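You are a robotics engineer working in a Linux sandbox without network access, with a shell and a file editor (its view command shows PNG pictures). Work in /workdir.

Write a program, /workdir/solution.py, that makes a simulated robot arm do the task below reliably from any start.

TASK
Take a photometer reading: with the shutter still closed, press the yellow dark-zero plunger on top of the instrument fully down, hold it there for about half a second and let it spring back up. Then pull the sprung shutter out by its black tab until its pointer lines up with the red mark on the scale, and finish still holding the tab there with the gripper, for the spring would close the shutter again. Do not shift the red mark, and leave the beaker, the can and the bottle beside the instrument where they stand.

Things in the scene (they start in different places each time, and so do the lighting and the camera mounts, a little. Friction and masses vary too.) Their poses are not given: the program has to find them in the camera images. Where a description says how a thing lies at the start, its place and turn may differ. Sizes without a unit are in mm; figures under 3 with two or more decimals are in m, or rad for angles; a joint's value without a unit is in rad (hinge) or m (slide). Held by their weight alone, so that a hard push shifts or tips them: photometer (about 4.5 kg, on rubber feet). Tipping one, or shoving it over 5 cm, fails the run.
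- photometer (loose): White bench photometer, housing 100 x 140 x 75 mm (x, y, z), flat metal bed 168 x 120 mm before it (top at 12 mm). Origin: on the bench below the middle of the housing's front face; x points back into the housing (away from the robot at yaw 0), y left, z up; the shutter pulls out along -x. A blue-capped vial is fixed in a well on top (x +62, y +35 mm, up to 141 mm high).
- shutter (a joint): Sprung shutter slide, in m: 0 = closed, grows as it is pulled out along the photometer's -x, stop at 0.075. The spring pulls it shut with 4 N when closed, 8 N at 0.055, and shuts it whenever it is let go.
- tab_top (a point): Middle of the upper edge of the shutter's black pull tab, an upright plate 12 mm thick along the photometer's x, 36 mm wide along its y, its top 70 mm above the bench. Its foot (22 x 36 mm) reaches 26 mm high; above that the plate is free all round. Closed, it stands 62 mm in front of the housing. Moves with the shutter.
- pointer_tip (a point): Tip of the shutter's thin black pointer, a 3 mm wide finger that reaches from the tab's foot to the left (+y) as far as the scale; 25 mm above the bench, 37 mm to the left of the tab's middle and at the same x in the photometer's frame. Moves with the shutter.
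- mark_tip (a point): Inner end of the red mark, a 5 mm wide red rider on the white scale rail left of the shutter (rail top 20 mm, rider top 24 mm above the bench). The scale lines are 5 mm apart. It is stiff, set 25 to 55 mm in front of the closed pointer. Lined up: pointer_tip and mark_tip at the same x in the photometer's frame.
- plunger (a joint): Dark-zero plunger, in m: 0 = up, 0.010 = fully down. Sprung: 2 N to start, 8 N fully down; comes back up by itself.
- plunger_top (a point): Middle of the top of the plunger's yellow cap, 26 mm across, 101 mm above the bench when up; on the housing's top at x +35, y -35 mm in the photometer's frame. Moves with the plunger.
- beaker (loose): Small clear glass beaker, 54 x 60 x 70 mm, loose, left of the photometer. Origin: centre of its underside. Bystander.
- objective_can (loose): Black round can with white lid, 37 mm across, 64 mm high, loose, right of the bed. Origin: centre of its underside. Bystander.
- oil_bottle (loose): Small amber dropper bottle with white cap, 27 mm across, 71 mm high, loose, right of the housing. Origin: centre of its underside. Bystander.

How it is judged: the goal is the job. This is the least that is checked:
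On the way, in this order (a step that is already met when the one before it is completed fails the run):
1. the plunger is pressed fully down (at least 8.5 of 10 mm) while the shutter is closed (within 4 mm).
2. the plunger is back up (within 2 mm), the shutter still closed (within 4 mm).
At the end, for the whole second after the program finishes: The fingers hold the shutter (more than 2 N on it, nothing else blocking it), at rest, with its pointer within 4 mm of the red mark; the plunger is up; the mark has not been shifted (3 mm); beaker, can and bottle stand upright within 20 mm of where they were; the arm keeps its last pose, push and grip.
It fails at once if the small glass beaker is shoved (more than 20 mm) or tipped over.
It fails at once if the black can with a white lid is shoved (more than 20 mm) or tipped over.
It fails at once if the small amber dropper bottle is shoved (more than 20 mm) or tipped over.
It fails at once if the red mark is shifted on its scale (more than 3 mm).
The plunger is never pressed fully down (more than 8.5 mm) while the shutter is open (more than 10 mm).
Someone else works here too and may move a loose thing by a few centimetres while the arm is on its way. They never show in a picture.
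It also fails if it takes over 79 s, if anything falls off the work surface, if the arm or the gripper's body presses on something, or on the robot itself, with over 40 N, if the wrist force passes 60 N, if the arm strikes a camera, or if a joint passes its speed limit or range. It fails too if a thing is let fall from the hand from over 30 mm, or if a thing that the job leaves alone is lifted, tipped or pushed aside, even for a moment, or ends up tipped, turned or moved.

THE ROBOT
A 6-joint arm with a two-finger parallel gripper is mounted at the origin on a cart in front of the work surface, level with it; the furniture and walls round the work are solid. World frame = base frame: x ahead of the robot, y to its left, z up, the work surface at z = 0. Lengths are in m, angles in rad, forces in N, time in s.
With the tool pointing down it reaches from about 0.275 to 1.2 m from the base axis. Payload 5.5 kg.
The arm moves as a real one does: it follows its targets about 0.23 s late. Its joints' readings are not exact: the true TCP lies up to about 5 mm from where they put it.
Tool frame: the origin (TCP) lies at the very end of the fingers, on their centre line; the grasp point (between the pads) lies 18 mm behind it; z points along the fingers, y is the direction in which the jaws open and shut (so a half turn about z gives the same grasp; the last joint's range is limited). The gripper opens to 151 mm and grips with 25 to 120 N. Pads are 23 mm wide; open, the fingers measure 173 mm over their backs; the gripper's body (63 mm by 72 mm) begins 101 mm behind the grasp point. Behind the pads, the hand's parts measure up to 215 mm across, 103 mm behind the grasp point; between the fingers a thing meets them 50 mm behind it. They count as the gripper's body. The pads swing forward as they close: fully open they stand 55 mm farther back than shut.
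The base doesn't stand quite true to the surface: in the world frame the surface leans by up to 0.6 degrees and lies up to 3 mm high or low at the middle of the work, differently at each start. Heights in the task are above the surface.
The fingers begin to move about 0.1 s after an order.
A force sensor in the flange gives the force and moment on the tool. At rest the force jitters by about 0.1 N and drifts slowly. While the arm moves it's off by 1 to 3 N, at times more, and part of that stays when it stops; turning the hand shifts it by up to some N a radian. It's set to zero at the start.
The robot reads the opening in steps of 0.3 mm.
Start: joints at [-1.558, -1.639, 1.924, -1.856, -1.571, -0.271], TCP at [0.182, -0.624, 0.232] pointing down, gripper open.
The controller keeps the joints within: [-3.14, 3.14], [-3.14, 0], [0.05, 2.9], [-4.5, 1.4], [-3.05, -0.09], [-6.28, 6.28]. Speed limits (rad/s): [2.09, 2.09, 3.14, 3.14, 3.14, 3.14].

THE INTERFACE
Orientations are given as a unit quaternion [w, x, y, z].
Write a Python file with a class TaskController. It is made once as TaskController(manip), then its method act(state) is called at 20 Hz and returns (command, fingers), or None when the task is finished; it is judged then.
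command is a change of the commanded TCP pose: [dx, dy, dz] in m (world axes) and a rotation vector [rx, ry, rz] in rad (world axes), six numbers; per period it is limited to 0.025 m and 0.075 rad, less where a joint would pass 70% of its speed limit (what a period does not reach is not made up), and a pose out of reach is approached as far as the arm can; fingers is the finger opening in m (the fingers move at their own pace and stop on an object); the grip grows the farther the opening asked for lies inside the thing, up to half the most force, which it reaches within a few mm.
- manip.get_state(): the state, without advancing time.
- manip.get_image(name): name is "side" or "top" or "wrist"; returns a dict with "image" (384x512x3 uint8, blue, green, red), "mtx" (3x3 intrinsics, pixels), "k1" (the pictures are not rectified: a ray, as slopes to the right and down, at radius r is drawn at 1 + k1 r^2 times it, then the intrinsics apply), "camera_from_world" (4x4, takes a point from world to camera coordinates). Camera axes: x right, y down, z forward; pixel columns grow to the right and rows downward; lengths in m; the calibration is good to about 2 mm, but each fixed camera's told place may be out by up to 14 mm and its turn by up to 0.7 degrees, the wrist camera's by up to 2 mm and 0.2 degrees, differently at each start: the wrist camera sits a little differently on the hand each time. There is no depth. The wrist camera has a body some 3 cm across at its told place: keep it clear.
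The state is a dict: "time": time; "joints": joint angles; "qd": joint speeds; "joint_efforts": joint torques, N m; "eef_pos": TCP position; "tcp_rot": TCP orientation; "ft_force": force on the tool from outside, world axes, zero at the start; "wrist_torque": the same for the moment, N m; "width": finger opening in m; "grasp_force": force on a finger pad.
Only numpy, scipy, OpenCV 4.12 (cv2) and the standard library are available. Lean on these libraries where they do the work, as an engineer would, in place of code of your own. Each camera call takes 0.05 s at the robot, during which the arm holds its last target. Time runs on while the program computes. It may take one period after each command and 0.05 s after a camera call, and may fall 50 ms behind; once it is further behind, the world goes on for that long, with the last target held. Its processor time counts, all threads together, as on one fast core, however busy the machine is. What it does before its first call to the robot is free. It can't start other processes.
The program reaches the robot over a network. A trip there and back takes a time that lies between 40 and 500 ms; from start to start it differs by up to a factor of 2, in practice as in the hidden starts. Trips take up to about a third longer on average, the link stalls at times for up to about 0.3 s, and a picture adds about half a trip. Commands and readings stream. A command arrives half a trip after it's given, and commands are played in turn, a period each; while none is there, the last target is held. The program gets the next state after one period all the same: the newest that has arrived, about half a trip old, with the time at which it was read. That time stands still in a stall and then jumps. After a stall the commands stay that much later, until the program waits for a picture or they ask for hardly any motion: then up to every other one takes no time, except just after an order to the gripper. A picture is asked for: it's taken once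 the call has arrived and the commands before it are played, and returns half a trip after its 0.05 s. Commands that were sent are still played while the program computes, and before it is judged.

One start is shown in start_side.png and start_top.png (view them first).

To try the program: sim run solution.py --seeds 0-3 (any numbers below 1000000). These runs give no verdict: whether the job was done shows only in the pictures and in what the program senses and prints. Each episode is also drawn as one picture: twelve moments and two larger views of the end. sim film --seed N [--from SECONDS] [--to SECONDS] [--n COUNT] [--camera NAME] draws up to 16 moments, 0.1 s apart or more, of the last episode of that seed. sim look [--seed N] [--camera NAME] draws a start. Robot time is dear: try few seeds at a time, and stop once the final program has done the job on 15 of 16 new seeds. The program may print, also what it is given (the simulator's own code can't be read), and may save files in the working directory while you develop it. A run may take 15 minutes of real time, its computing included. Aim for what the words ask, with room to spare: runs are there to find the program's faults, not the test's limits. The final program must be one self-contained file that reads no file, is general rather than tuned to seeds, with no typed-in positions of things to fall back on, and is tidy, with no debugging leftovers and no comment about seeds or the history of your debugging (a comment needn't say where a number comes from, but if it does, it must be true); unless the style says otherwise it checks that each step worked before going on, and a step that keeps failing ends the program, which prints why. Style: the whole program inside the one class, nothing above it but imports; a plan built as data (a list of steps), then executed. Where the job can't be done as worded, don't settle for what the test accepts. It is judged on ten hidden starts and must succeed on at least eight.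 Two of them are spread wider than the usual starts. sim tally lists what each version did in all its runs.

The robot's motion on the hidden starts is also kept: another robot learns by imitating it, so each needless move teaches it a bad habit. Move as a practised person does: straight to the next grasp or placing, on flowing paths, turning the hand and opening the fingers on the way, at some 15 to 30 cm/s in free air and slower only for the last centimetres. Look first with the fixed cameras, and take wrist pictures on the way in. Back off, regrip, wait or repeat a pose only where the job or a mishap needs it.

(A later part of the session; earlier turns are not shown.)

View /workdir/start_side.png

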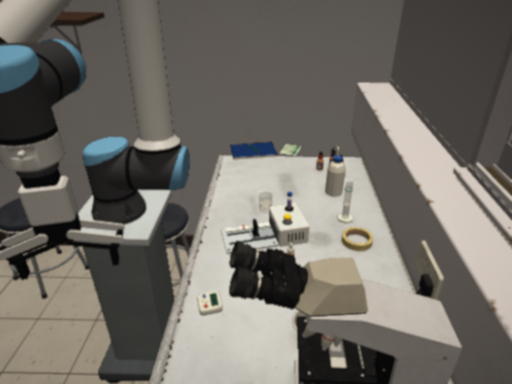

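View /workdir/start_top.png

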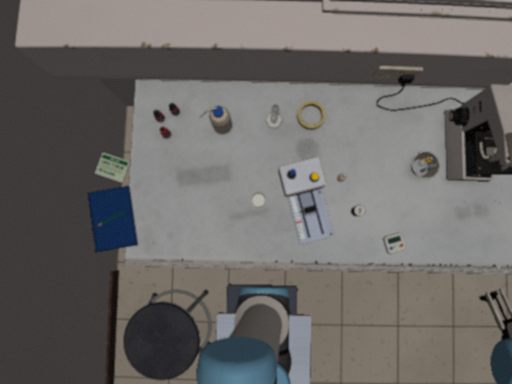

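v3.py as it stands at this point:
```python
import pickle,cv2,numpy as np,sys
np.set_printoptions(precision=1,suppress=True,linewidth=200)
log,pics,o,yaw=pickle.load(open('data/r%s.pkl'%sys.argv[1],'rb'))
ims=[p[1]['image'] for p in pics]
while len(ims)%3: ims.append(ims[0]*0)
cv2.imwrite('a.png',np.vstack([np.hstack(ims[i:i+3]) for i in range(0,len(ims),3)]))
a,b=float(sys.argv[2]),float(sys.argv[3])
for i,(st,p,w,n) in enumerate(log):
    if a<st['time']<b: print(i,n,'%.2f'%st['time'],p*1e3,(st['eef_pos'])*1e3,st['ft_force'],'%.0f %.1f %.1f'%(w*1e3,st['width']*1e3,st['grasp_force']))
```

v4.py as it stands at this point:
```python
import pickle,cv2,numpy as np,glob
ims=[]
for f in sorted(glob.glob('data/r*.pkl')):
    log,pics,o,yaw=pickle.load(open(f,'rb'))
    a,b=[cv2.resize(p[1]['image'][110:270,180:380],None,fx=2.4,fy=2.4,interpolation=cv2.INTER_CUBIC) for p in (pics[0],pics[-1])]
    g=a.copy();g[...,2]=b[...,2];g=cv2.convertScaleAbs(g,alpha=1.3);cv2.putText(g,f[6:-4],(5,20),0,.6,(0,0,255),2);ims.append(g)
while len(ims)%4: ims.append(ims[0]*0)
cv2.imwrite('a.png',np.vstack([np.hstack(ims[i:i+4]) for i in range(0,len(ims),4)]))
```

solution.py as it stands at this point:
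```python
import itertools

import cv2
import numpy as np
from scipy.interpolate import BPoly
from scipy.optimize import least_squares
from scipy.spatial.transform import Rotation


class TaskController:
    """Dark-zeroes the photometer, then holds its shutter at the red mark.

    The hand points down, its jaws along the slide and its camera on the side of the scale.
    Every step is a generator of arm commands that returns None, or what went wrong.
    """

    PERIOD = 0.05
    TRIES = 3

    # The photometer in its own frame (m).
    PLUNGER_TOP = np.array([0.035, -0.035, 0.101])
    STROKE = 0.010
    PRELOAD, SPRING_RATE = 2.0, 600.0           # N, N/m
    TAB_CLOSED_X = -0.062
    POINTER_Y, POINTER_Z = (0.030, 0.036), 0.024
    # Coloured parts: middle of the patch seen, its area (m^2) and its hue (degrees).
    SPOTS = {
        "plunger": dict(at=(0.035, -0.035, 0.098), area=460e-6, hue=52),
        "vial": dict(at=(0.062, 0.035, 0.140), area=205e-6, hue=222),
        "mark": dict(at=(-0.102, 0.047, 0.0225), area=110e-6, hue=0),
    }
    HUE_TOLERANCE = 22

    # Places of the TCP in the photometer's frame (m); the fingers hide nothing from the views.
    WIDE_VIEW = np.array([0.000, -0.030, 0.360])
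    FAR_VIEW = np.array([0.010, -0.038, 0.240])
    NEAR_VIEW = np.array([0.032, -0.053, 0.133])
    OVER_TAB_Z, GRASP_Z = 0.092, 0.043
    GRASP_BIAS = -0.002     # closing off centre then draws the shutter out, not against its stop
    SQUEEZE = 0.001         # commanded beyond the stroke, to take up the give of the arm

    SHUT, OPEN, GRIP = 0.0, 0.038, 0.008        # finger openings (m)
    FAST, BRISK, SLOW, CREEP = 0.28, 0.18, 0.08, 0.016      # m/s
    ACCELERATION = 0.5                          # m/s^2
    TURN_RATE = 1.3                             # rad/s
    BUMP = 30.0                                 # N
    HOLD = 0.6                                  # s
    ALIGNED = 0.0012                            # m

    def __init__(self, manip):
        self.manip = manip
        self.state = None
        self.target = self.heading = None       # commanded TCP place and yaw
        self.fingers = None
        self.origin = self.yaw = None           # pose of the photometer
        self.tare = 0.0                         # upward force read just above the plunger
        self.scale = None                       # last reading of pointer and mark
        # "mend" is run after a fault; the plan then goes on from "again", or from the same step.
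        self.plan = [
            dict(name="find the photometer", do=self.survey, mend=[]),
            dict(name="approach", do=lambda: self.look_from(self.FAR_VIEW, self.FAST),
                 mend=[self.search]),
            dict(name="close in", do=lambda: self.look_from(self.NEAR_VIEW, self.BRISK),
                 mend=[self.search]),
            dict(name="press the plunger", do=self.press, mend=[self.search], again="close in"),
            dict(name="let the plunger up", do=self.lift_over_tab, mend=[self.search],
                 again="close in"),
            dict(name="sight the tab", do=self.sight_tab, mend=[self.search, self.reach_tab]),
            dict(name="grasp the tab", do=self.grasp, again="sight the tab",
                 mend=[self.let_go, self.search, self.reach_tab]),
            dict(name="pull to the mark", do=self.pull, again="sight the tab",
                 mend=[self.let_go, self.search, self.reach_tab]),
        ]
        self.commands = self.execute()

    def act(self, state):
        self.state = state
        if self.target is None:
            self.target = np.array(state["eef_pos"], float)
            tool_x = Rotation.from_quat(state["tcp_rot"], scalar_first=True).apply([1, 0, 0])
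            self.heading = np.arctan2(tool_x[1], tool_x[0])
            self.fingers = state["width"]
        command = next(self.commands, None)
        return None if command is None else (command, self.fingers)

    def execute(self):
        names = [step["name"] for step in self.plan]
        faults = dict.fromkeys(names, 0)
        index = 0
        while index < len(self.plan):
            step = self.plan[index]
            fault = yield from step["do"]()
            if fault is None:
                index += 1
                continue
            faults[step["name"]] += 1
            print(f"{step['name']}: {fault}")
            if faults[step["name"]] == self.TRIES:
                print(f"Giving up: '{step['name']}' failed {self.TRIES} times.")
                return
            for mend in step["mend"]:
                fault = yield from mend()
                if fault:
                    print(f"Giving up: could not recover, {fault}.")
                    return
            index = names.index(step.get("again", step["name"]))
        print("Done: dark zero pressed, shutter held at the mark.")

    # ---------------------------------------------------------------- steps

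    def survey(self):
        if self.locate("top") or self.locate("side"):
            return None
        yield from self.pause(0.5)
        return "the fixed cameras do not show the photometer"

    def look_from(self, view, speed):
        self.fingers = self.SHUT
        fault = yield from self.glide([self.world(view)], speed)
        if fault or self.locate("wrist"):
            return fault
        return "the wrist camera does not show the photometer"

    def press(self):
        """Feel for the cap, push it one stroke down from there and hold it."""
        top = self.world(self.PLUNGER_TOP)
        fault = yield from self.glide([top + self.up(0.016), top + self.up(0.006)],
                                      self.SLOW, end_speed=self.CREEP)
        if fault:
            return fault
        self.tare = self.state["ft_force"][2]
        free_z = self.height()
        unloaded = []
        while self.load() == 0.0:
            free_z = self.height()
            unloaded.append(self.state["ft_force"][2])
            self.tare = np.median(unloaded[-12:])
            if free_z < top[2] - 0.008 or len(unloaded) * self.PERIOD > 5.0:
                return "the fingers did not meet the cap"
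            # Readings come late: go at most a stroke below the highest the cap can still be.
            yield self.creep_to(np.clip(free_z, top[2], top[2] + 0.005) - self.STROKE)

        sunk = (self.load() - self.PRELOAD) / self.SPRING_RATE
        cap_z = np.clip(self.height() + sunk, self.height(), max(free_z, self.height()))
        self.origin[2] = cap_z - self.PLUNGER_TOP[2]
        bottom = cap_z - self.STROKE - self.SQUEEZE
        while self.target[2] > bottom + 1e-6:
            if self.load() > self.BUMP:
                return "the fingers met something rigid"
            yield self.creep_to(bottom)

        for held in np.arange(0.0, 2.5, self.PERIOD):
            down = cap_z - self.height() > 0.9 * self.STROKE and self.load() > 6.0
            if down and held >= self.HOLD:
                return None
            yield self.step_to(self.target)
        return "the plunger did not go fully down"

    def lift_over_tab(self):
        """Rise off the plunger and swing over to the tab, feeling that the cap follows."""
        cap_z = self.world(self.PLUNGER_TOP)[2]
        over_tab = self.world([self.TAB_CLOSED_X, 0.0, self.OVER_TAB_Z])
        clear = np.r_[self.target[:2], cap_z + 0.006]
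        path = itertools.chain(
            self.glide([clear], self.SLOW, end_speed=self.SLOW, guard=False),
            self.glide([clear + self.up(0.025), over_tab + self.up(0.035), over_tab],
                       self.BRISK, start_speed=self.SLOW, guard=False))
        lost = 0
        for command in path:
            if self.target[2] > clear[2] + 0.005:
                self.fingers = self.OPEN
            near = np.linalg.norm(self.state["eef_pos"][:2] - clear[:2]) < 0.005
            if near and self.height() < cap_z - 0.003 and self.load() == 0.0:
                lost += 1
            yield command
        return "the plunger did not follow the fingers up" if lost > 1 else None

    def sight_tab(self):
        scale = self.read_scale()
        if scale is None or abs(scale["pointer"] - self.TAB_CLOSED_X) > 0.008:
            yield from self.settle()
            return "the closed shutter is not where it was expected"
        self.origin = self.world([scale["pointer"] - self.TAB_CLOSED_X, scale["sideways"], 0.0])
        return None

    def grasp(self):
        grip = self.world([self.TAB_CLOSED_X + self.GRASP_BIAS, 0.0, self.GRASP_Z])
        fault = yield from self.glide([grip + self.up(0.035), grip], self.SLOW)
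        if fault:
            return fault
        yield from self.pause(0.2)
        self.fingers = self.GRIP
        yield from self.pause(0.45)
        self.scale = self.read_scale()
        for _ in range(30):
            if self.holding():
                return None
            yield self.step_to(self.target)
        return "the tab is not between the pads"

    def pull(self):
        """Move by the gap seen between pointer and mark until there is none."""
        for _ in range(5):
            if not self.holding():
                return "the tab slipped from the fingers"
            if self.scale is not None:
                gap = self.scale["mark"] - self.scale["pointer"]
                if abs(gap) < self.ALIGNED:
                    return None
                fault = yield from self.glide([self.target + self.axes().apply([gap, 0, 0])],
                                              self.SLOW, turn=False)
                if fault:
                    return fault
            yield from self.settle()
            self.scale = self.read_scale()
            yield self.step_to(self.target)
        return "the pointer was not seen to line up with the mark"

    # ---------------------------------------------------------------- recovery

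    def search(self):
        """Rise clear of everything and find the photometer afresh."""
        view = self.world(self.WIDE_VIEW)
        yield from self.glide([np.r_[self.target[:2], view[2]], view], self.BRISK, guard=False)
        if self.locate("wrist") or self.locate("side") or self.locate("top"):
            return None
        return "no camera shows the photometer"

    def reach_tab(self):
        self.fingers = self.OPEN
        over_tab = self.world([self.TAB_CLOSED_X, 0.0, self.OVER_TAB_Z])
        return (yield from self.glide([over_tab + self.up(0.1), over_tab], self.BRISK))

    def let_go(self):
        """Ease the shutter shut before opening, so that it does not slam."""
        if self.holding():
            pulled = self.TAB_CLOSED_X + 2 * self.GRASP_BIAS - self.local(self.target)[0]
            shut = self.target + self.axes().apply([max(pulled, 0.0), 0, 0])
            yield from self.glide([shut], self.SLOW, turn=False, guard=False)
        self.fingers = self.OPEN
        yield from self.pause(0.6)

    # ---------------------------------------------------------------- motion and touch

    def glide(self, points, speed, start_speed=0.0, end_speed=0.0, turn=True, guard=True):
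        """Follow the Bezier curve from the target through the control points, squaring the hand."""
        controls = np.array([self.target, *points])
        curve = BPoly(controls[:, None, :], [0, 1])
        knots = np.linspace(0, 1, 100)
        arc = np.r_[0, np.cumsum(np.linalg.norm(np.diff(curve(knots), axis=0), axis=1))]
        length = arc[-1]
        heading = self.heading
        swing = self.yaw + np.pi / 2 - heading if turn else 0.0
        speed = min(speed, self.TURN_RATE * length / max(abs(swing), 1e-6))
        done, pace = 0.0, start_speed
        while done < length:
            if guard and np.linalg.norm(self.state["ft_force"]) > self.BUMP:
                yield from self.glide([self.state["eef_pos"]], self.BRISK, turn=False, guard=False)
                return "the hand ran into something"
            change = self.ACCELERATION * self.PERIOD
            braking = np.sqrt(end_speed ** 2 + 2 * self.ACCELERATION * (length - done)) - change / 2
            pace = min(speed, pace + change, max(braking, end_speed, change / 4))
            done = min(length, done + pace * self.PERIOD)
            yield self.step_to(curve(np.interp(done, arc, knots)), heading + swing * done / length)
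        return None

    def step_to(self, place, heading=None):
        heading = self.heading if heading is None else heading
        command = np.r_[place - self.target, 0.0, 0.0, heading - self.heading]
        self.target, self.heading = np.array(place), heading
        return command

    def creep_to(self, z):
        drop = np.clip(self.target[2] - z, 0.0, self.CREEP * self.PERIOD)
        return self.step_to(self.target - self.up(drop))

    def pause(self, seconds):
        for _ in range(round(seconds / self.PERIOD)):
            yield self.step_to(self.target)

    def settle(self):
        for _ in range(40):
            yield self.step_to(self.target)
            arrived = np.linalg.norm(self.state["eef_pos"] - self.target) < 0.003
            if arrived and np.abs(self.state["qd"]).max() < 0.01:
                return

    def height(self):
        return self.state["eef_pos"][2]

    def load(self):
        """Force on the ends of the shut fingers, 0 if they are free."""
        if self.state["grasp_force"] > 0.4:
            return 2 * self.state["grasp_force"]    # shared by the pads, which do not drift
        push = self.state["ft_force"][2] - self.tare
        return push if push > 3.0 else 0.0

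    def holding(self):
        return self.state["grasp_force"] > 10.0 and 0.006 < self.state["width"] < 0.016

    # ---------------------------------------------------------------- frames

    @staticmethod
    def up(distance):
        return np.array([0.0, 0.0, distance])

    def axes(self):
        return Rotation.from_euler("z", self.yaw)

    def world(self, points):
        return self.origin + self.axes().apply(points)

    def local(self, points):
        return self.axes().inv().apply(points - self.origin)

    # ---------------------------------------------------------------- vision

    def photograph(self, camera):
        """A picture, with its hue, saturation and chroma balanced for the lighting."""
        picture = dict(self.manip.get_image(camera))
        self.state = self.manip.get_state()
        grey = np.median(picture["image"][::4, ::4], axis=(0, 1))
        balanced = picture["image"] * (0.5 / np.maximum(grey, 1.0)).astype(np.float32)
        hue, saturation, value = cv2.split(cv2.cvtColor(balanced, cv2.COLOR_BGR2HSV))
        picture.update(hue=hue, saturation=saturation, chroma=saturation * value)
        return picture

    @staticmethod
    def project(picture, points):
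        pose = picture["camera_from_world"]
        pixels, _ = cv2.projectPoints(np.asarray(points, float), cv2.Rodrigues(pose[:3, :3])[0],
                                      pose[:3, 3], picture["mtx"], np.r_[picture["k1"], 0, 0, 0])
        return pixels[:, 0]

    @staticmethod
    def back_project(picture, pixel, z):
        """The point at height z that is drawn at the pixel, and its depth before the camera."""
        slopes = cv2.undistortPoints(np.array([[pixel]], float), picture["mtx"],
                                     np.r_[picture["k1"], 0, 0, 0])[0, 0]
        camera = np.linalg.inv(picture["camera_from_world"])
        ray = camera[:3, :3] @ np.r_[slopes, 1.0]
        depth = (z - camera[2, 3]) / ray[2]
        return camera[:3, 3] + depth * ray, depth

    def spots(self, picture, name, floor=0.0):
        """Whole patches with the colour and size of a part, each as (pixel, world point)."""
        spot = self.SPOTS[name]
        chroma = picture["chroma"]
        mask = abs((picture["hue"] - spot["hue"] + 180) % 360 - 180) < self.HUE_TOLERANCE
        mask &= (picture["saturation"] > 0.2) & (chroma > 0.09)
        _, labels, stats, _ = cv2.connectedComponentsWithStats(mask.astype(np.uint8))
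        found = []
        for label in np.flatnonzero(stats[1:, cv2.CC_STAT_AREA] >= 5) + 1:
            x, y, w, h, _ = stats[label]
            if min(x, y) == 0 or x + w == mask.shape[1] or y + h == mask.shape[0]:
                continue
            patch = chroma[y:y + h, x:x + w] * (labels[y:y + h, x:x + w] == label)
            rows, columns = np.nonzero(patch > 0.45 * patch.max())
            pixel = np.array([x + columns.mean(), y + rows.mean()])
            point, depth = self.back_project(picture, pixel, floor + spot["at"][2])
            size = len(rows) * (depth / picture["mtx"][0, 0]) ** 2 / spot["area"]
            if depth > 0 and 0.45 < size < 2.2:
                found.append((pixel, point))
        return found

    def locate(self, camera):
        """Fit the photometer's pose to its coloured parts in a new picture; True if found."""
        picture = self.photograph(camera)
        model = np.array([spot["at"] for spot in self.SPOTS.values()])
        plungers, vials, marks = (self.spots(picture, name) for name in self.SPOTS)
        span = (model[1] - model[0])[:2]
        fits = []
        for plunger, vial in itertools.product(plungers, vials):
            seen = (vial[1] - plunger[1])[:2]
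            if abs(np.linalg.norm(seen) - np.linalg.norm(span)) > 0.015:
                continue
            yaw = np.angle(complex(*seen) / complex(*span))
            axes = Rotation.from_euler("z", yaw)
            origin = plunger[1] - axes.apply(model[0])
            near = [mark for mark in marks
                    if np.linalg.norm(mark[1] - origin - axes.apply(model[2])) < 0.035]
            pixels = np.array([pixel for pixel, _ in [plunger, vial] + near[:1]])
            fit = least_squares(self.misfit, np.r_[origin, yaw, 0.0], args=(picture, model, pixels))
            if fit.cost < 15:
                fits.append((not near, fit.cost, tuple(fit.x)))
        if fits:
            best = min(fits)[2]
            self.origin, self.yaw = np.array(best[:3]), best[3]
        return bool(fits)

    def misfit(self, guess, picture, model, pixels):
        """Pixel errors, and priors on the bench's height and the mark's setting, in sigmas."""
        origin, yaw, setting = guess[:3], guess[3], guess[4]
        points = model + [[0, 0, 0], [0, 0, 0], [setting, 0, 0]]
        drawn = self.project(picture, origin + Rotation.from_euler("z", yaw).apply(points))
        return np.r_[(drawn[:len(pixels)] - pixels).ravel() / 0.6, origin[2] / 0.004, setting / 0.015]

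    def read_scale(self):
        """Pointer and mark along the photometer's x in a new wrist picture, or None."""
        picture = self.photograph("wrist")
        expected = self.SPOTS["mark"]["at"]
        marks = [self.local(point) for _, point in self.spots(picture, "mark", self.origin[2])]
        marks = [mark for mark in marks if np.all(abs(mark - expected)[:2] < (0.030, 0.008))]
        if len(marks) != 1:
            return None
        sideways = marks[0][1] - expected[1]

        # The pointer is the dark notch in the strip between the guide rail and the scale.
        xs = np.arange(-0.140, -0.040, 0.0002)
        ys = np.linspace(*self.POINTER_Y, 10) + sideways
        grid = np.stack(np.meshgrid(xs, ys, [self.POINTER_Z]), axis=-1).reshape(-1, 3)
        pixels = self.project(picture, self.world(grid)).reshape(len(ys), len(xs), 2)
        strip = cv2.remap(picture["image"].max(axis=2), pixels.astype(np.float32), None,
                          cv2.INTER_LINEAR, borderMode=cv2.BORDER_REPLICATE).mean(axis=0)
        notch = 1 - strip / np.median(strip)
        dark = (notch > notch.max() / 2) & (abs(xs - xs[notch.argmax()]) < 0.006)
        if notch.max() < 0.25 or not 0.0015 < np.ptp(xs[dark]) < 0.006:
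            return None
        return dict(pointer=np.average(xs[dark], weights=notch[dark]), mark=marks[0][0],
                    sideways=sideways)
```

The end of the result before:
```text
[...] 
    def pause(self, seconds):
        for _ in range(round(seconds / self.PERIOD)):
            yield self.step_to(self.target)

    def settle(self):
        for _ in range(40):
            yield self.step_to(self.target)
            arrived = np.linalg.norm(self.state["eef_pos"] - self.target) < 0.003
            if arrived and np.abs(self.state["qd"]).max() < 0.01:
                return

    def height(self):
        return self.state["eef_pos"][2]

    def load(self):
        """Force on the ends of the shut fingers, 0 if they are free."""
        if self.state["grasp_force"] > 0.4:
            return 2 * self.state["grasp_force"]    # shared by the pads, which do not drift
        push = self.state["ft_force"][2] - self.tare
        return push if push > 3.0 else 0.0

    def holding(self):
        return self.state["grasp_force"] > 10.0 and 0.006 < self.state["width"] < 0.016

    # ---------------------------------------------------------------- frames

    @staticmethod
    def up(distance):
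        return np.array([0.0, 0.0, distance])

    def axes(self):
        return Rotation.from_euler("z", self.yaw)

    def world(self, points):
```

```bash
cd /workdir; python3 - <<'E'
s=open('solution.py').read()
def rep(a,b):
    global s
    assert s.count(a)==1,a
    s=s.replace(a,b)
rep("""            down = cap_z - self.height() > 0.9 * self.STROKE and self.load() > 6.0
            if down and held >= self.HOLD:
""","""            depth = cap_z - self.height()
            if held >= self.HOLD and depth > 0.9 * self.STROKE and self.load() > 6.0:
                print(f"Plunger down {depth * 1000:.1f} mm with {self.load():.0f} N.")
""")
rep("""                if abs(gap) < self.ALIGNED:
""","""                if abs(gap) < self.ALIGNED:
                    print(f"Pointer {abs(gap) * 1000:.1f} mm from the mark.")
""")
rep("""        print("Done: dark zero pressed, shutter held at the mark.")""","""        print("Done: holding the shutter at the mark.")""")
open('solution.py','w').write(s)
E
sed 's/            if fit.cost < 15:/            print("%.1f"%fit.cost,end=" ")\n            if fit.cost < 15:/' solution.py > tmp.py; python3 - <<'E'
import pickle,glob
from tmp import TaskController as T
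class M:
    def get_image(s,n): return s.p
    def get_state(s): return None
m=M();c=T(m)
for f in glob.glob('old/r*.pkl')+glob.glob('data/r*.pkl'):
    for n,p in pickle.load(open(f,'rb'))[1][:3]: m.p=p;c.locate('')
    print('|',end=' ')
E
echo; sim run solution.py --seeds 100-107
```

```text
0.4 0.5 0.5 | 0.3 0.2 0.3 | 0.1 0.1 0.2 | 0.2 0.3 0.4 | 0.5 0.5 0.6 | 0.4 0.5 0.5 | 0.2 0.5 0.9 | 0.2 0.5 0.8 | 0.5 1.2 1.6 | 0.2 0.8 1.1 | 0.6 0.5 0.4 | 0.5 0.6 | 0.1 0.1 0.1 | 0.1 0.6 0.9 | 
seed 100: ran (17.89 s)
  peaks (forces smoothed over 0.04 s; joint_speed as a share of its limit): {'wrist_N': 13.47, 'joint_speed': 0.26}
  printed:
    Plunger down 9.2 mm with 7 N.
    Pointer 0.6 mm from the mark.
    Done: holding the shutter at the mark.
seed 101: ran (16.04 s)
  peaks (forces smoothed over 0.04 s; joint_speed as a share of its limit): {'wrist_N': 10.52, 'joint_speed': 0.26}
  printed:
    Plunger down 9.6 mm with 7 N.
    Pointer 0.9 mm from the mark.
    Done: holding the shutter at the mark.
seed 102: ran (16.77 s)
  peaks (forces smoothed over 0.04 s; joint_speed as a share of its limit): {'wrist_N': 12.54, 'joint_speed': 0.24}
  printed:
    Plunger down 9.3 mm with 7 N.
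    Pointer 0.7 mm from the mark.
    Done: holding the shutter at the mark.
seed 103: ran (19.54 s)
  peaks (forces smoothed over 0.04 s; joint_speed as a share of its limit): {'wrist_N': 18.14, 'joint_speed': 0.3}
  printed:
    Plunger down 9.4 mm with 7 N.
    Pointer 0.7 mm from the mark.
    Done: holding the shutter at the mark.
seed 104: ran (15.33 s)
  peaks (forces smoothed over 0.04 s; joint_speed as a share of its limit): {'wrist_N': 13.85, 'joint_speed': 0.27}
  printed:
    Plunger down 9.4 mm with 7 N.
    Pointer 0.4 mm from the mark.
    Done: holding the shutter at the mark.
seed 105: ran (18.13 s)
  peaks (forces smoothed over 0.04 s; joint_speed as a share of its limit): {'wrist_N': 14.67, 'joint_speed': 0.29}
  printed:
    Plunger down 9.3 mm with 7 N.
    Pointer 1.1 mm from the mark.
    Done: holding the shutter at the mark.
seed 106: ran (15.97 s)
  peaks (forces smoothed over 0.04 s; joint_speed as a share of its limit): {'wrist_N': 12.54, 'joint_speed': 0.31}
  printed:
    Plunger down 9.1 mm with 7 N.
    Pointer 0.3 mm from the mark.
    Done: holding the shutter at the mark.
seed 107: ran (15.63 s)
  peaks (forces smoothed over 0.04 s; joint_speed as a share of its limit): {'wrist_N': 13.65, 'joint_speed': 0.3}
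  printed:
    Plunger down 10.1 mm with 7 N.
    Pointer 0.7 mm from the mark.
    Done: holding the shutter at the mark.
seed 100 drawn, picture: /workdir/pics/film_36_100.png
seed 101 drawn, picture: /workdir/pics/film_36_101.png
seed 102 drawn, picture: /workdir/pics/film_36_102.png
seed 103 drawn, picture: /workdir/pics/film_36_103.png
seed 104 drawn, picture: /workdir/pics/film_36_104.png
seed 105 drawn, picture: /workdir/pics/film_36_105.png
seed 106 drawn, picture: /workdir/pics/film_36_106.png
seed 107 drawn, picture: /workdir/pics/film_36_107.png
8 run
```

```bash
cd /workdir; python3 - <<'E'
import pickle,glob,numpy as np
for f in glob.glob('data/r*.pkl'):
    log=pickle.load(open(f,'rb'))[0]
    L=[l[0] for l in log if l[0]['width']<.002 and l[0]['grasp_force']>.4]
    z=np.array([l['eef_pos'][2] for l in L]);t=np.array([l['time'] for l in L])
    print('travel',(z[0]-z.min())*1e3,'peak N',2*max(l['grasp_force'] for l in L),'time within .5mm of bottom',np.ptp(t[z<z.min()+.0005]))
E
sim run solution.py --seeds 108-115 | grep -v drawn; python3 - <<'E'
import cv2,glob,numpy as np
W=[];T=[]
for s in range(100,116):
    im=cv2.imread(glob.glob('/workdir/pics/film_*_%d.png'%s)[0])
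    a=im[775:1105,120:600].copy();b=im[795:985,760:1060];b=cv2.resize(b,(480,304))
    cv2.putText(a,str(s),(5,20),0,.7,(0,0,255),2);W.append(a);T.append(b)
for n,L in(('a',W),('b',T)): cv2.imwrite('/workdir/%s.png'%n,np.vstack([np.hstack(L[i:i+4]) for i in range(0,16,4)]))
E
sim tally
```

View /workdir/a.png

View /workdir/b.png

```text
travel 10.120444123902741 peak N 12.814282111758075 time within .5mm of bottom 0.4833000000000016
travel 10.042601005974053 peak N 11.044916272194314 time within .5mm of bottom 0.47499999999999964
seed 108: ran (16.01 s)
  peaks (forces smoothed over 0.04 s; joint_speed as a share of its limit): {'wrist_N': 13.47, 'joint_speed': 0.3}
  printed:
    Plunger down 9.9 mm with 7 N.
    Pointer 0.4 mm from the mark.
    Done: holding the shutter at the mark.
seed 109: ran (26.57 s)
  peaks (forces smoothed over 0.04 s; joint_speed as a share of its limit): {'wrist_N': 49.89, 'joint_speed': 0.27}
  printed:
    Plunger down 9.2 mm with 7 N.
    pull to the mark: the hand ran into something
    Pointer 0.7 mm from the mark.
    Done: holding the shutter at the mark.
seed 110: ran (16.91 s)
  peaks (forces smoothed over 0.04 s; joint_speed as a share of its limit): {'wrist_N': 10.89, 'joint_speed': 0.28}
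  printed:
    Plunger down 9.0 mm with 7 N.
    Pointer 0.2 mm from the mark.
    Done: holding the shutter at the mark.
seed 111: ran (15.41 s)
  peaks (forces smoothed over 0.04 s; joint_speed as a share of its limit): {'wrist_N': 14.37, 'joint_speed': 0.27}
  printed:
    Plunger down 10.2 mm with 10 N.
    Pointer 0.8 mm from the mark.
    Done: holding the shutter at the mark.
seed 112: ran (15.97 s)
  peaks (forces smoothed over 0.04 s; joint_speed as a share of its limit): {'wrist_N': 13.85, 'joint_speed': 0.27}
  printed:
    Plunger down 9.9 mm with 7 N.
    Pointer 1.0 mm from the mark.
    Done: holding the shutter at the mark.
seed 113: ran (17.57 s)
  peaks (forces smoothed over 0.04 s; joint_speed as a share of its limit): {'wrist_N': 11.29, 'joint_speed': 0.28}
  printed:
    Plunger down 9.4 mm with 7 N.
    Pointer 0.7 mm from the mark.
    Done: holding the shutter at the mark.
seed 114: ran (16.78 s)
  peaks (forces smoothed over 0.04 s; joint_speed as a share of its limit): {'wrist_N': 11.63, 'joint_speed': 0.26}
  printed:
    Plunger down 9.1 mm with 7 N.
    Pointer 1.0 mm from the mark.
    Done: holding the shutter at the mark.
seed 115: ran (16.77 s)
  peaks (forces smoothed over 0.04 s; joint_speed as a share of its limit): {'wrist_N': 14.94, 'joint_speed': 0.29}
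  printed:
    Plunger down 9.6 mm with 7 N.
    Pointer 0.6 mm from the mark.
    Done: holding the shutter at the mark.
8 run
version 1, probe0.py: 8 runs, on seeds 0-7; peak wrist force 0 N, highest fall 0 mm, largest shift of a thing to be left alone 0 mm
version 2, probe1.py: 2 runs, on seeds 0-1; peak wrist force 60 N, highest fall 0 mm, largest shift of a thing to be left alone 0 mm
version 3, probe1.py: 2 runs, on seeds 0-1; peak wrist force 24 N, highest fall 0 mm, largest shift of a thing to be left alone 0 mm
version 4, dev.py: 4 runs, on seeds 2-5; peak wrist force 14 N, highest fall 0 mm, largest shift of a thing to be left alone 0 mm
version 5, dev.py: 8 runs, on seeds 6-13; peak wrist force 23 N, highest fall 0 mm, largest shift of a thing to be left alone 0 mm
version 6, i1.py: 1 runs, on seeds 14; peak wrist force 0 N, highest fall 0 mm, largest shift of a thing to be left alone 0 mm
version 7, i2.py: 1 runs, on seeds 15; peak wrist force 0 N, highest fall 0 mm, largest shift of a thing to be left alone 0 mm
version 8, i1.py: 1 runs, on seeds 14; peak wrist force 12 N, highest fall 0 mm, largest shift of a thing to be left alone 0 mm
version 9, i2.py: 1 runs, on seeds 15; peak wrist force 14 N, highest fall 0 mm, largest shift of a thing to be left alone 0 mm
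version 10, solution.py as it stands: 16 runs, on seeds 100-115; peak wrist force 50 N, highest fall 0 mm, largest shift of a thing to be left alone 0 mm
```

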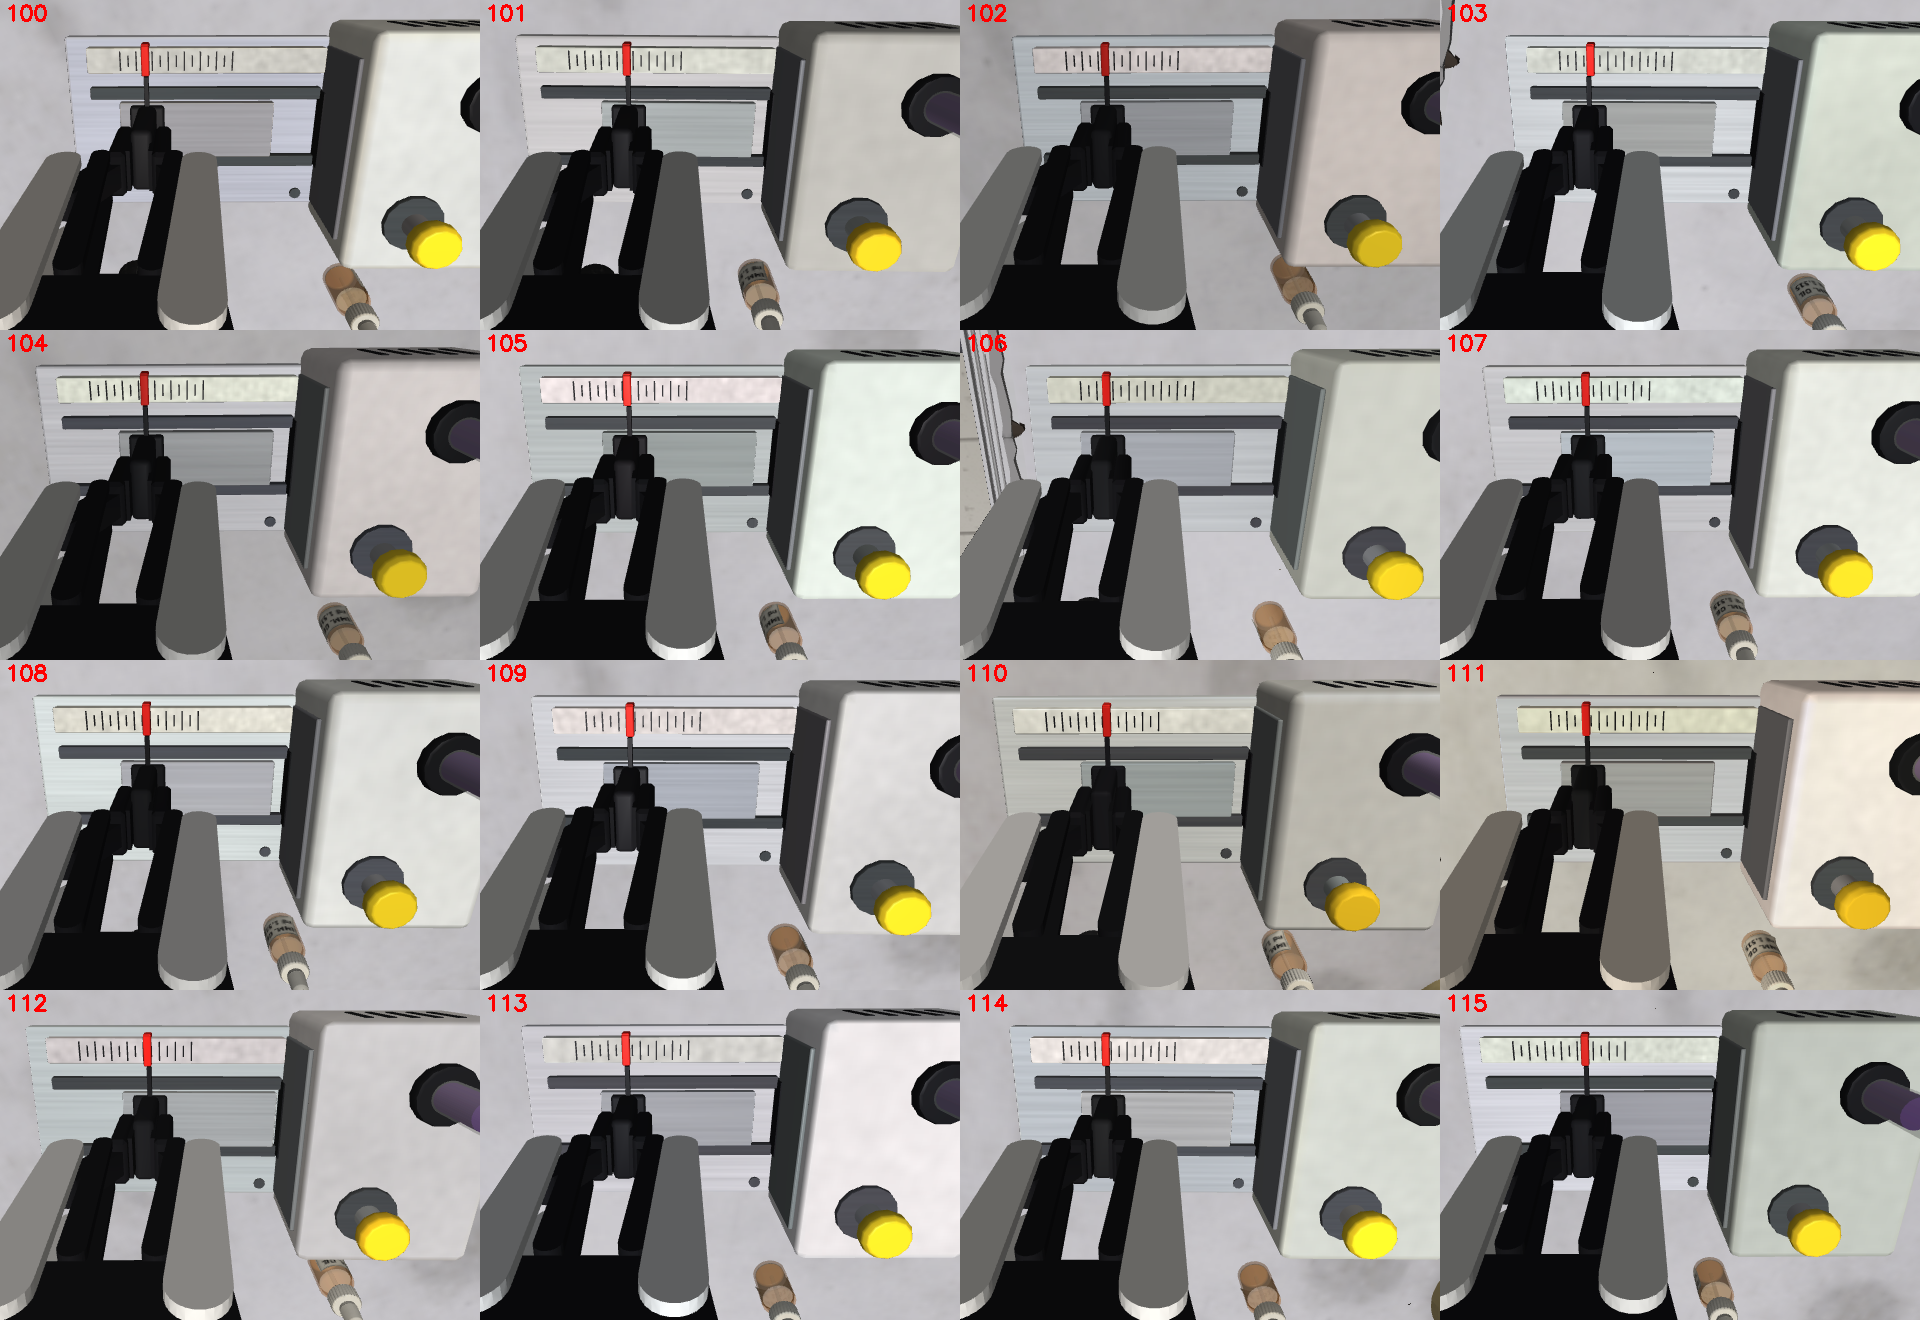

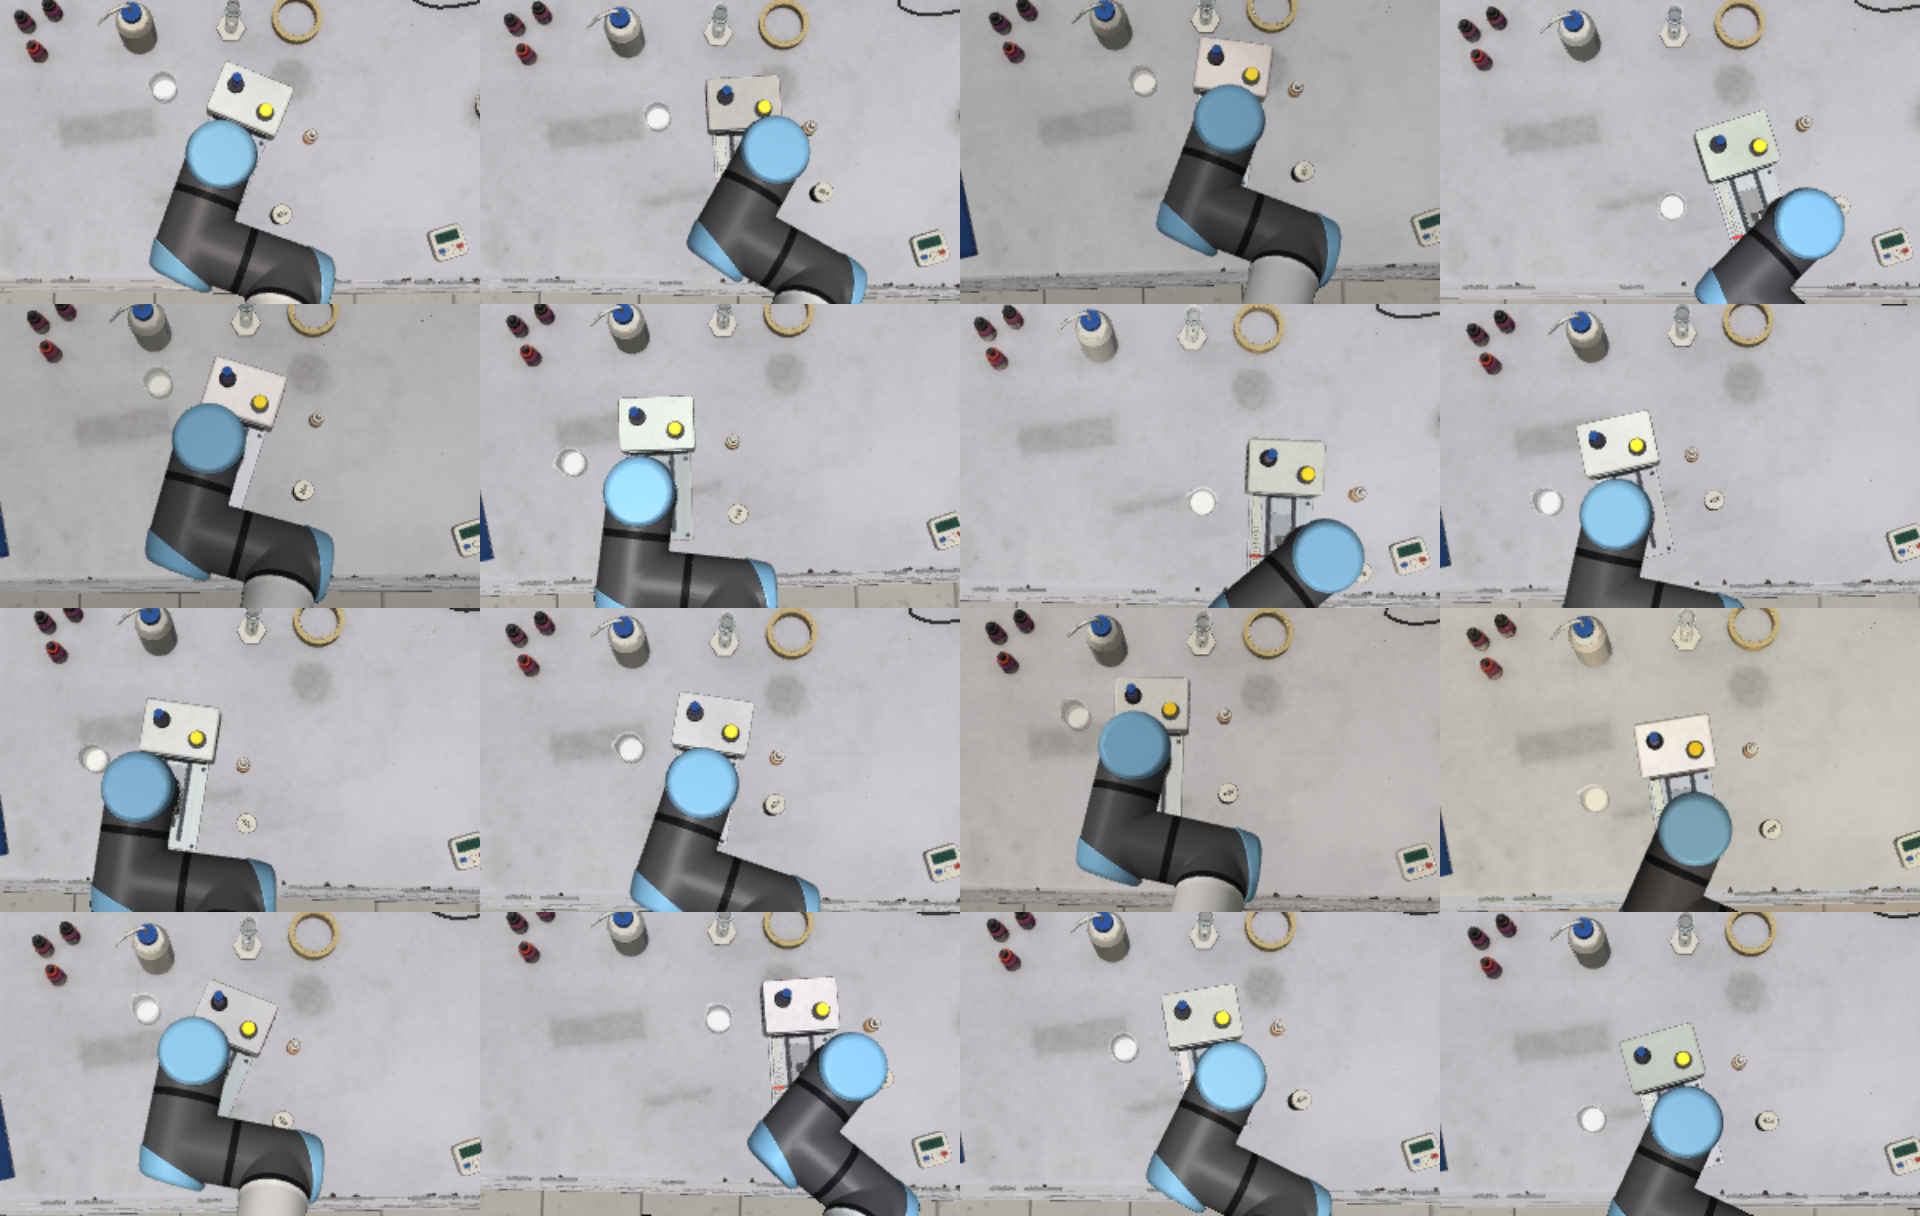

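```bash
cd /workdir; mv data/r*.pkl old/; cat solution.py wrap_tail.py > dev.py; sim run dev.py --seeds 109; k=$(ls data/r*.pkl | sed 's/data.r//;s/.pkl//'); python3 v3.py $k 9.8 14
```

```text
seed 109: ran (27.02 s)
  peaks (forces smoothed over 0.04 s; joint_speed as a share of its limit): {'wrist_N': 49.89, 'joint_speed': 0.27}
  printed:
    t=0.5 locate top True [596.4 -11.2   0.1] -7.19
    t=4.4 locate wrist True [605.4   9.7   4. ] -7.52
    t=6.1 locate wrist True [605.2  10.    5.5] -7.57
    Plunger down 9.2 mm with 7 N.
    t=10.4 scale z=6.6 {'pointer': -60.68, 'mark': -103.67, 'sideways': 0.56}
    t=12.6 scale z=6.6 {'pointer': -61.69, 'mark': -104.73, 'sideways': 0.18}
    pull to the mark: the hand ran into something
    t=16.4 locate wrist True [605.7  10.    2.1] -7.83
    t=19.2 scale z=2.1 {'pointer': -61.82, 'mark': -105.24, 'sideways': -0.45}
    t=21.4 scale z=2.1 {'pointer': -61.81, 'mark': -105.55, 'sideways': -0.42}
    t=23.8 scale z=2.1 {'pointer': -104.13, 'mark': -105.38, 'sideways': -0.34}
    t=24.8 scale z=2.1 {'pointer': -104.63, 'mark': -105.37, 'sideways': -0.21}
    Pointer 0.7 mm from the mark.
    Done: holding the shutter at the mark.
seed 109 drawn, picture: /workdir/pics/film_45_109.png
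1 run
154 4 10.47 [543.6  18.4  94.8] [544.3  18.   99.4] [ 2.9 -1.   0.1] 38 38.0 0.0
155 4 10.53 [543.5  18.5  91.1] [544.1  18.   99.1] [ 2.8 -0.9  0.8] 38 38.0 0.0
156 4 10.53 [543.4  18.6  87.1] [544.1  18.1  99.1] [ 2.8 -0.8  0.7] 38 38.0 0.0
157 4 10.57 [543.4  18.6  83.1] [544.   18.1  98.9] [ 3.3 -0.8  0.3] 38 38.0 0.0
158 4 10.62 [543.3  18.7  79.1] [543.9  18.1  98.8] [ 2.9 -0.5  0.6] 38 38.0 0.0
159 4 10.68 [543.3  18.7  75.1] [543.9  18.2  98.7] [ 2.5 -1.   0.2] 38 38.0 0.0
160 4 10.77 [543.2  18.8  71.1] [543.8  18.2  98.7] [ 2.4 -1.2  0.2] 38 38.0 0.0
161 4 10.79 [543.2  18.8  67.1] [543.8  18.2  98.6] [ 2.2 -0.9  0.3] 38 38.0 0.0
162 4 10.79 [543.2  18.8  63.1] [543.8  18.2  98.6] [ 2.2 -0.9  0.3] 38 38.0 0.0
163 4 10.79 [543.2  18.8  59.1] [543.8  18.2  98.6] [ 2.2 -0.9  0.3] 38 38.0 0.0
164 4 10.79 [543.2  18.9  55.1] [543.8  18.2  98.6] [ 2.2 -0.9  0.3] 38 38.0 0.0
165 4 11.03 [543.2  18.9  52. ] [543.8  18.2  97.9] [ 2.1 -0.9  1.3] 38 38.0 0.0
166 4 11.08 [543.2  18.9  50.2] [543.8  18.2  96.7] [ 2.3 -1.1  0.8] 38 38.0 0.0
167 4 11.12 [543.2  18.9  49.6] [543.8  18.3  95.3] [ 2.5 -1.1  0.4] 38 38.0 0.0
168 4 11.18 [543.2  18.9  49.6] [543.7  18.4  93.3] [ 2.7 -2.   0.4] 38 38.0 0.0
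169 4 11.22 [543.2  18.9  49.6] [543.6  18.4  91.5] [ 2.7 -1.2  0.1] 38 38.0 0.0
170 4 11.28 [543.2  18.9  49.6] [543.5  18.5  90. ] [ 2.9 -1.2  0.5] 38 38.0 0.0
171 4 11.32 [543.2  18.9  49.6] [543.5  18.5  88.5] [ 2.8 -1.4  1.1] 38 38.0 0.0
172 4 11.38 [543.2  18.9  49.6] [543.6  18.5  86.4] [ 2.1 -1.3  0.8] 38 38.0 0.0
173 4 11.43 [543.2  18.9  49.6] [543.6  18.6  83.8] [ 2.5 -1.5  1.2] 8 38.0 0.0
174 4 11.47 [543.2  18.9  49.6] [543.5  18.6  80.8] [ 2.6 -1.4  1.4] 8 38.0 0.0
175 4 11.52 [543.2  18.9  49.6] [543.5  18.6  78. ] [ 2.7 -1.4  0.6] 8 38.0 0.0
176 4 11.57 [543.2  18.9  49.6] [543.4  18.7  74.5] [ 2.6 -0.6  0.5] 8 38.0 0.0
177 4 11.62 [543.2  18.9  49.6] [543.4  18.7  70.7] [ 2.3 -1.7  0.2] 8 38.0 0.0
178 4 11.67 [543.2  18.9  49.6] [543.4  18.7  67. ] [ 2.2 -2.  -0. ] 8 38.0 0.0
179 4 11.72 [543.2  18.9  49.6] [543.3  18.8  63.3] [ 2.5 -1.2  0.3] 8 38.0 0.0
180 4 11.77 [543.2  18.9  49.6] [543.3  18.8  59.9] [ 1.7 -1.5  0.2] 8 38.0 0.0
181 4 11.82 [543.2  18.9  49.6] [543.2  18.8  56.9] [ 2.5 -1.2 -0.1] 8 38.0 0.0
182 5 11.87 [542.5  18.9  50.1] [543.1  18.9  54.7] [ 2.8 -0.8  0.4] 8 38.0 0.0
183 5 12.68 [542.5  18.9  50.1] [542.5  18.9  50.1] [-26.5   3.3  40.9] 8 9.5 52.1
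184 5 12.73 [542.5  18.9  50.1] [542.5  18.9  50.1] [-26.7   3.3  41.3] 8 9.5 52.1
185 5 12.78 [542.5  18.9  50.1] [542.5  18.9  50.1] [-26.6   3.1  41.2] 38 9.5 52.1
186 5 12.83 [542.5  18.9  50.1] [542.5  18.9  50.1] [-26.6   3.1  41.1] 38 9.5 52.1
187 5 12.90 [542.5  18.9  50.1] [542.5  18.9  50.1] [-26.8   3.3  41.1] 38 9.5 52.1
188 5 12.95 [542.5  18.9  50.1] [542.5  18.9  50.1] [-27.    3.1  41.2] 38 9.5 52.1
189 5 13.00 [542.5  18.9  50.1] [542.5  18.9  50.1] [-26.5   3.3  41.3] 38 9.5 52.1
190 5 13.05 [542.5  18.9  50.1] [542.5  18.9  50.1] [-26.9   3.4  41. ] 38 9.5 52.1
191 5 13.10 [542.5  18.9  50.1] [542.5  18.9  50.1] [-26.5   3.2  41.2] 38 9.5 52.1
192 5 13.15 [542.5  18.9  50.1] [542.5  18.9  50.2] [-24.6   3.   38.1] 38 9.5 51.8
193 5 13.20 [542.5  18.9  50.1] [542.4  18.9  50.2] [-21.2   2.5  33.3] 38 9.5 51.3
194 5 13.26 [542.5  18.9  50.1] [542.4  18.9  50.3] [-18.1   1.4  28.8] 38 9.5 50.8
195 5 13.31 [542.5  18.9  50.1] [542.3  18.9  50.3] [-13.1   0.6  18.1] 38 10.2 38.6
196 5 13.36 [542.5  18.9  50.1] [542.4  18.9  50.1] [ 2.1 -1.3  0.4] 38 17.1 0.0
197 5 13.41 [542.5  18.9  51.4] [542.6  18.9  50.1] [ 2.2 -1.3  0.4] 38 25.3 0.0
198 5 13.43 [542.5  18.9  53.9] [542.6  18.9  50.1] [ 2.  -1.   0.5] 38 29.2 0.0
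199 5 13.48 [542.5  18.9  57.6] [542.6  18.9  50.1] [ 2.2 -1.5  0.5] 38 36.7 0.0
200 5 13.53 [542.6  18.9  62.6] [542.6  18.9  50.1] [ 2.5 -1.7  0.6] 38 38.0 0.0
201 5 13.58 [542.6  18.9  68.9] [542.6  18.9  50.1] [ 2.2 -1.6  0.9] 38 38.0 0.0
202 5 13.61 [542.6  18.8  76.4] [542.6  18.9  50.1] [ 2.2 -1.3  0.7] 38 38.0 0.0
203 5 13.66 [542.7  18.8  85.1] [542.5  18.9  50.1] [ 2.1 -1.4  0.9] 38 38.0 0.0
204 5 13.71 [542.8  18.7  94.1] [542.5  18.9  50.1] [ 2.2 -1.2  0.6] 38 38.0 0.0
205 5 13.76 [543.   18.6 103.1] [542.5  18.9  50.1] [ 2.1 -1.6  0.6] 38 38.0 0.0
206 5 13.85 [543.2  18.5 112.1] [542.5  18.9  50.1] [ 1.9 -1.4  0.9] 38 38.0 0.0
207 5 13.90 [543.4  18.4 121.1] [542.5  18.9  50.1] [ 2.3 -1.5  0.7] 38 38.0 0.0
208 5 13.95 [543.6  18.2 130.1] [542.5  18.9  50.2] [ 2.  -1.1  0.4] 38 38.0 0.0
209 5 13.99 [543.9  18.  139.1] [542.5  18.9  50.4] [ 1.6 -1.4  0.2] 38 38.0 0.0
```

```bash
cd /workdir; python3 - <<'E'
s=open('solution.py').read()
def rep(a,b):
    global s
    assert s.count(a)==1,a
    s=s.replace(a,b)
rep("""        yield from self.pause(0.2)
        self.fingers = self.GRIP
""","""        # Gripping while the arm still sinks would drive the tab into its bed.
        if not (yield from self.settle(within=0.008, joint_speed=np.inf)):
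            return "the hand did not get down round the tab"
        self.fingers = self.GRIP
""")
rep("""    def settle(self):
        for _ in range(40):
            yield self.step_to(self.target)
            arrived = np.linalg.norm(self.state["eef_pos"] - self.target) < 0.003
            if arrived and np.abs(self.state["qd"]).max() < 0.01:
                return
""","""    def settle(self, within=0.003, joint_speed=0.01):
        \"\"\"Wait until the readings show the arm at its target; False if they never do.\"\"\"
        for _ in range(50):
            yield self.step_to(self.target)
            arrived = np.linalg.norm(self.state["eef_pos"] - self.target) < within
            if arrived and np.abs(self.state["qd"]).max() < joint_speed:
                return True
        return False
""")
rep("ALIGNED = 0.0012","ALIGNED = 0.0015")
rep("""give of the arm
""","""give of the arm
    OVERDRAW = 1.015        # likewise for the pull, against the growing force of the spring
""")
rep("""                fault = yield from self.glide([self.target + self.axes().apply([gap, 0, 0])],
                                              self.SLOW, turn=False)
""","""                goal = self.target + self.axes().apply([self.OVERDRAW * gap, 0, 0])
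                fault = yield from self.glide([goal], self.SLOW, turn=False)
""")
open('solution.py','w').write(s)
E
sim run solution.py --seeds 109 | grep -v drawn; sim run solution.py --seeds 200-207 | grep -v drawn
```

```text
seed 109: ran (26.22 s)
  peaks (forces smoothed over 0.04 s; joint_speed as a share of its limit): {'wrist_N': 39.25, 'joint_speed': 0.27}
  printed:
    Plunger down 9.2 mm with 7 N.
    pull to the mark: the hand ran into something
    Pointer 0.4 mm from the mark.
    Done: holding the shutter at the mark.
1 run
seed 200: ran (17.96 s)
  peaks (forces smoothed over 0.04 s; joint_speed as a share of its limit): {'wrist_N': 11.41, 'joint_speed': 0.24}
  printed:
    Plunger down 9.2 mm with 7 N.
    Pointer 0.3 mm from the mark.
    Done: holding the shutter at the mark.
seed 201: ran (15.77 s)
  peaks (forces smoothed over 0.04 s; joint_speed as a share of its limit): {'wrist_N': 11.45, 'joint_speed': 0.26}
  printed:
    Plunger down 9.8 mm with 7 N.
    Pointer 0.3 mm from the mark.
    Done: holding the shutter at the mark.
seed 202: ran (14.76 s)
  peaks (forces smoothed over 0.04 s; joint_speed as a share of its limit): {'wrist_N': 12.71, 'joint_speed': 0.28}
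  printed:
    Plunger down 9.8 mm with 7 N.
    Pointer 0.1 mm from the mark.
    Done: holding the shutter at the mark.
seed 203: ran (18.03 s)
  peaks (forces smoothed over 0.04 s; joint_speed as a share of its limit): {'wrist_N': 13.45, 'joint_speed': 0.31}
  printed:
    Plunger down 9.1 mm with 7 N.
    Pointer 0.1 mm from the mark.
    Done: holding the shutter at the mark.
seed 204: ran (15.99 s)
  peaks (forces smoothed over 0.04 s; joint_speed as a share of its limit): {'wrist_N': 14.4, 'joint_speed': 0.29}
  printed:
    Plunger down 10.1 mm with 7 N.
    Pointer 0.1 mm from the mark.
    Done: holding the shutter at the mark.
seed 205: ran (16.27 s)
  peaks (forces smoothed over 0.04 s; joint_speed as a share of its limit): {'wrist_N': 12.88, 'joint_speed': 0.27}
  printed:
    Plunger down 9.9 mm with 7 N.
    Pointer 0.3 mm from the mark.
    Done: holding the shutter at the mark.
seed 206: ran (17.92 s)
  peaks (forces smoothed over 0.04 s; joint_speed as a share of its limit): {'wrist_N': 11.49, 'joint_speed': 0.26}
  printed:
    Plunger down 9.3 mm with 7 N.
    Pointer 0.3 mm from the mark.
    Done: holding the shutter at the mark.
seed 207: ran (16.22 s)
  peaks (forces smoothed over 0.04 s; joint_speed as a share of its limit): {'wrist_N': 17.11, 'joint_speed': 0.29}
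  printed:
    Plunger down 10.0 mm with 7 N.
    Pointer 0.0 mm from the mark.
    Done: holding the shutter at the mark.
8 run
```

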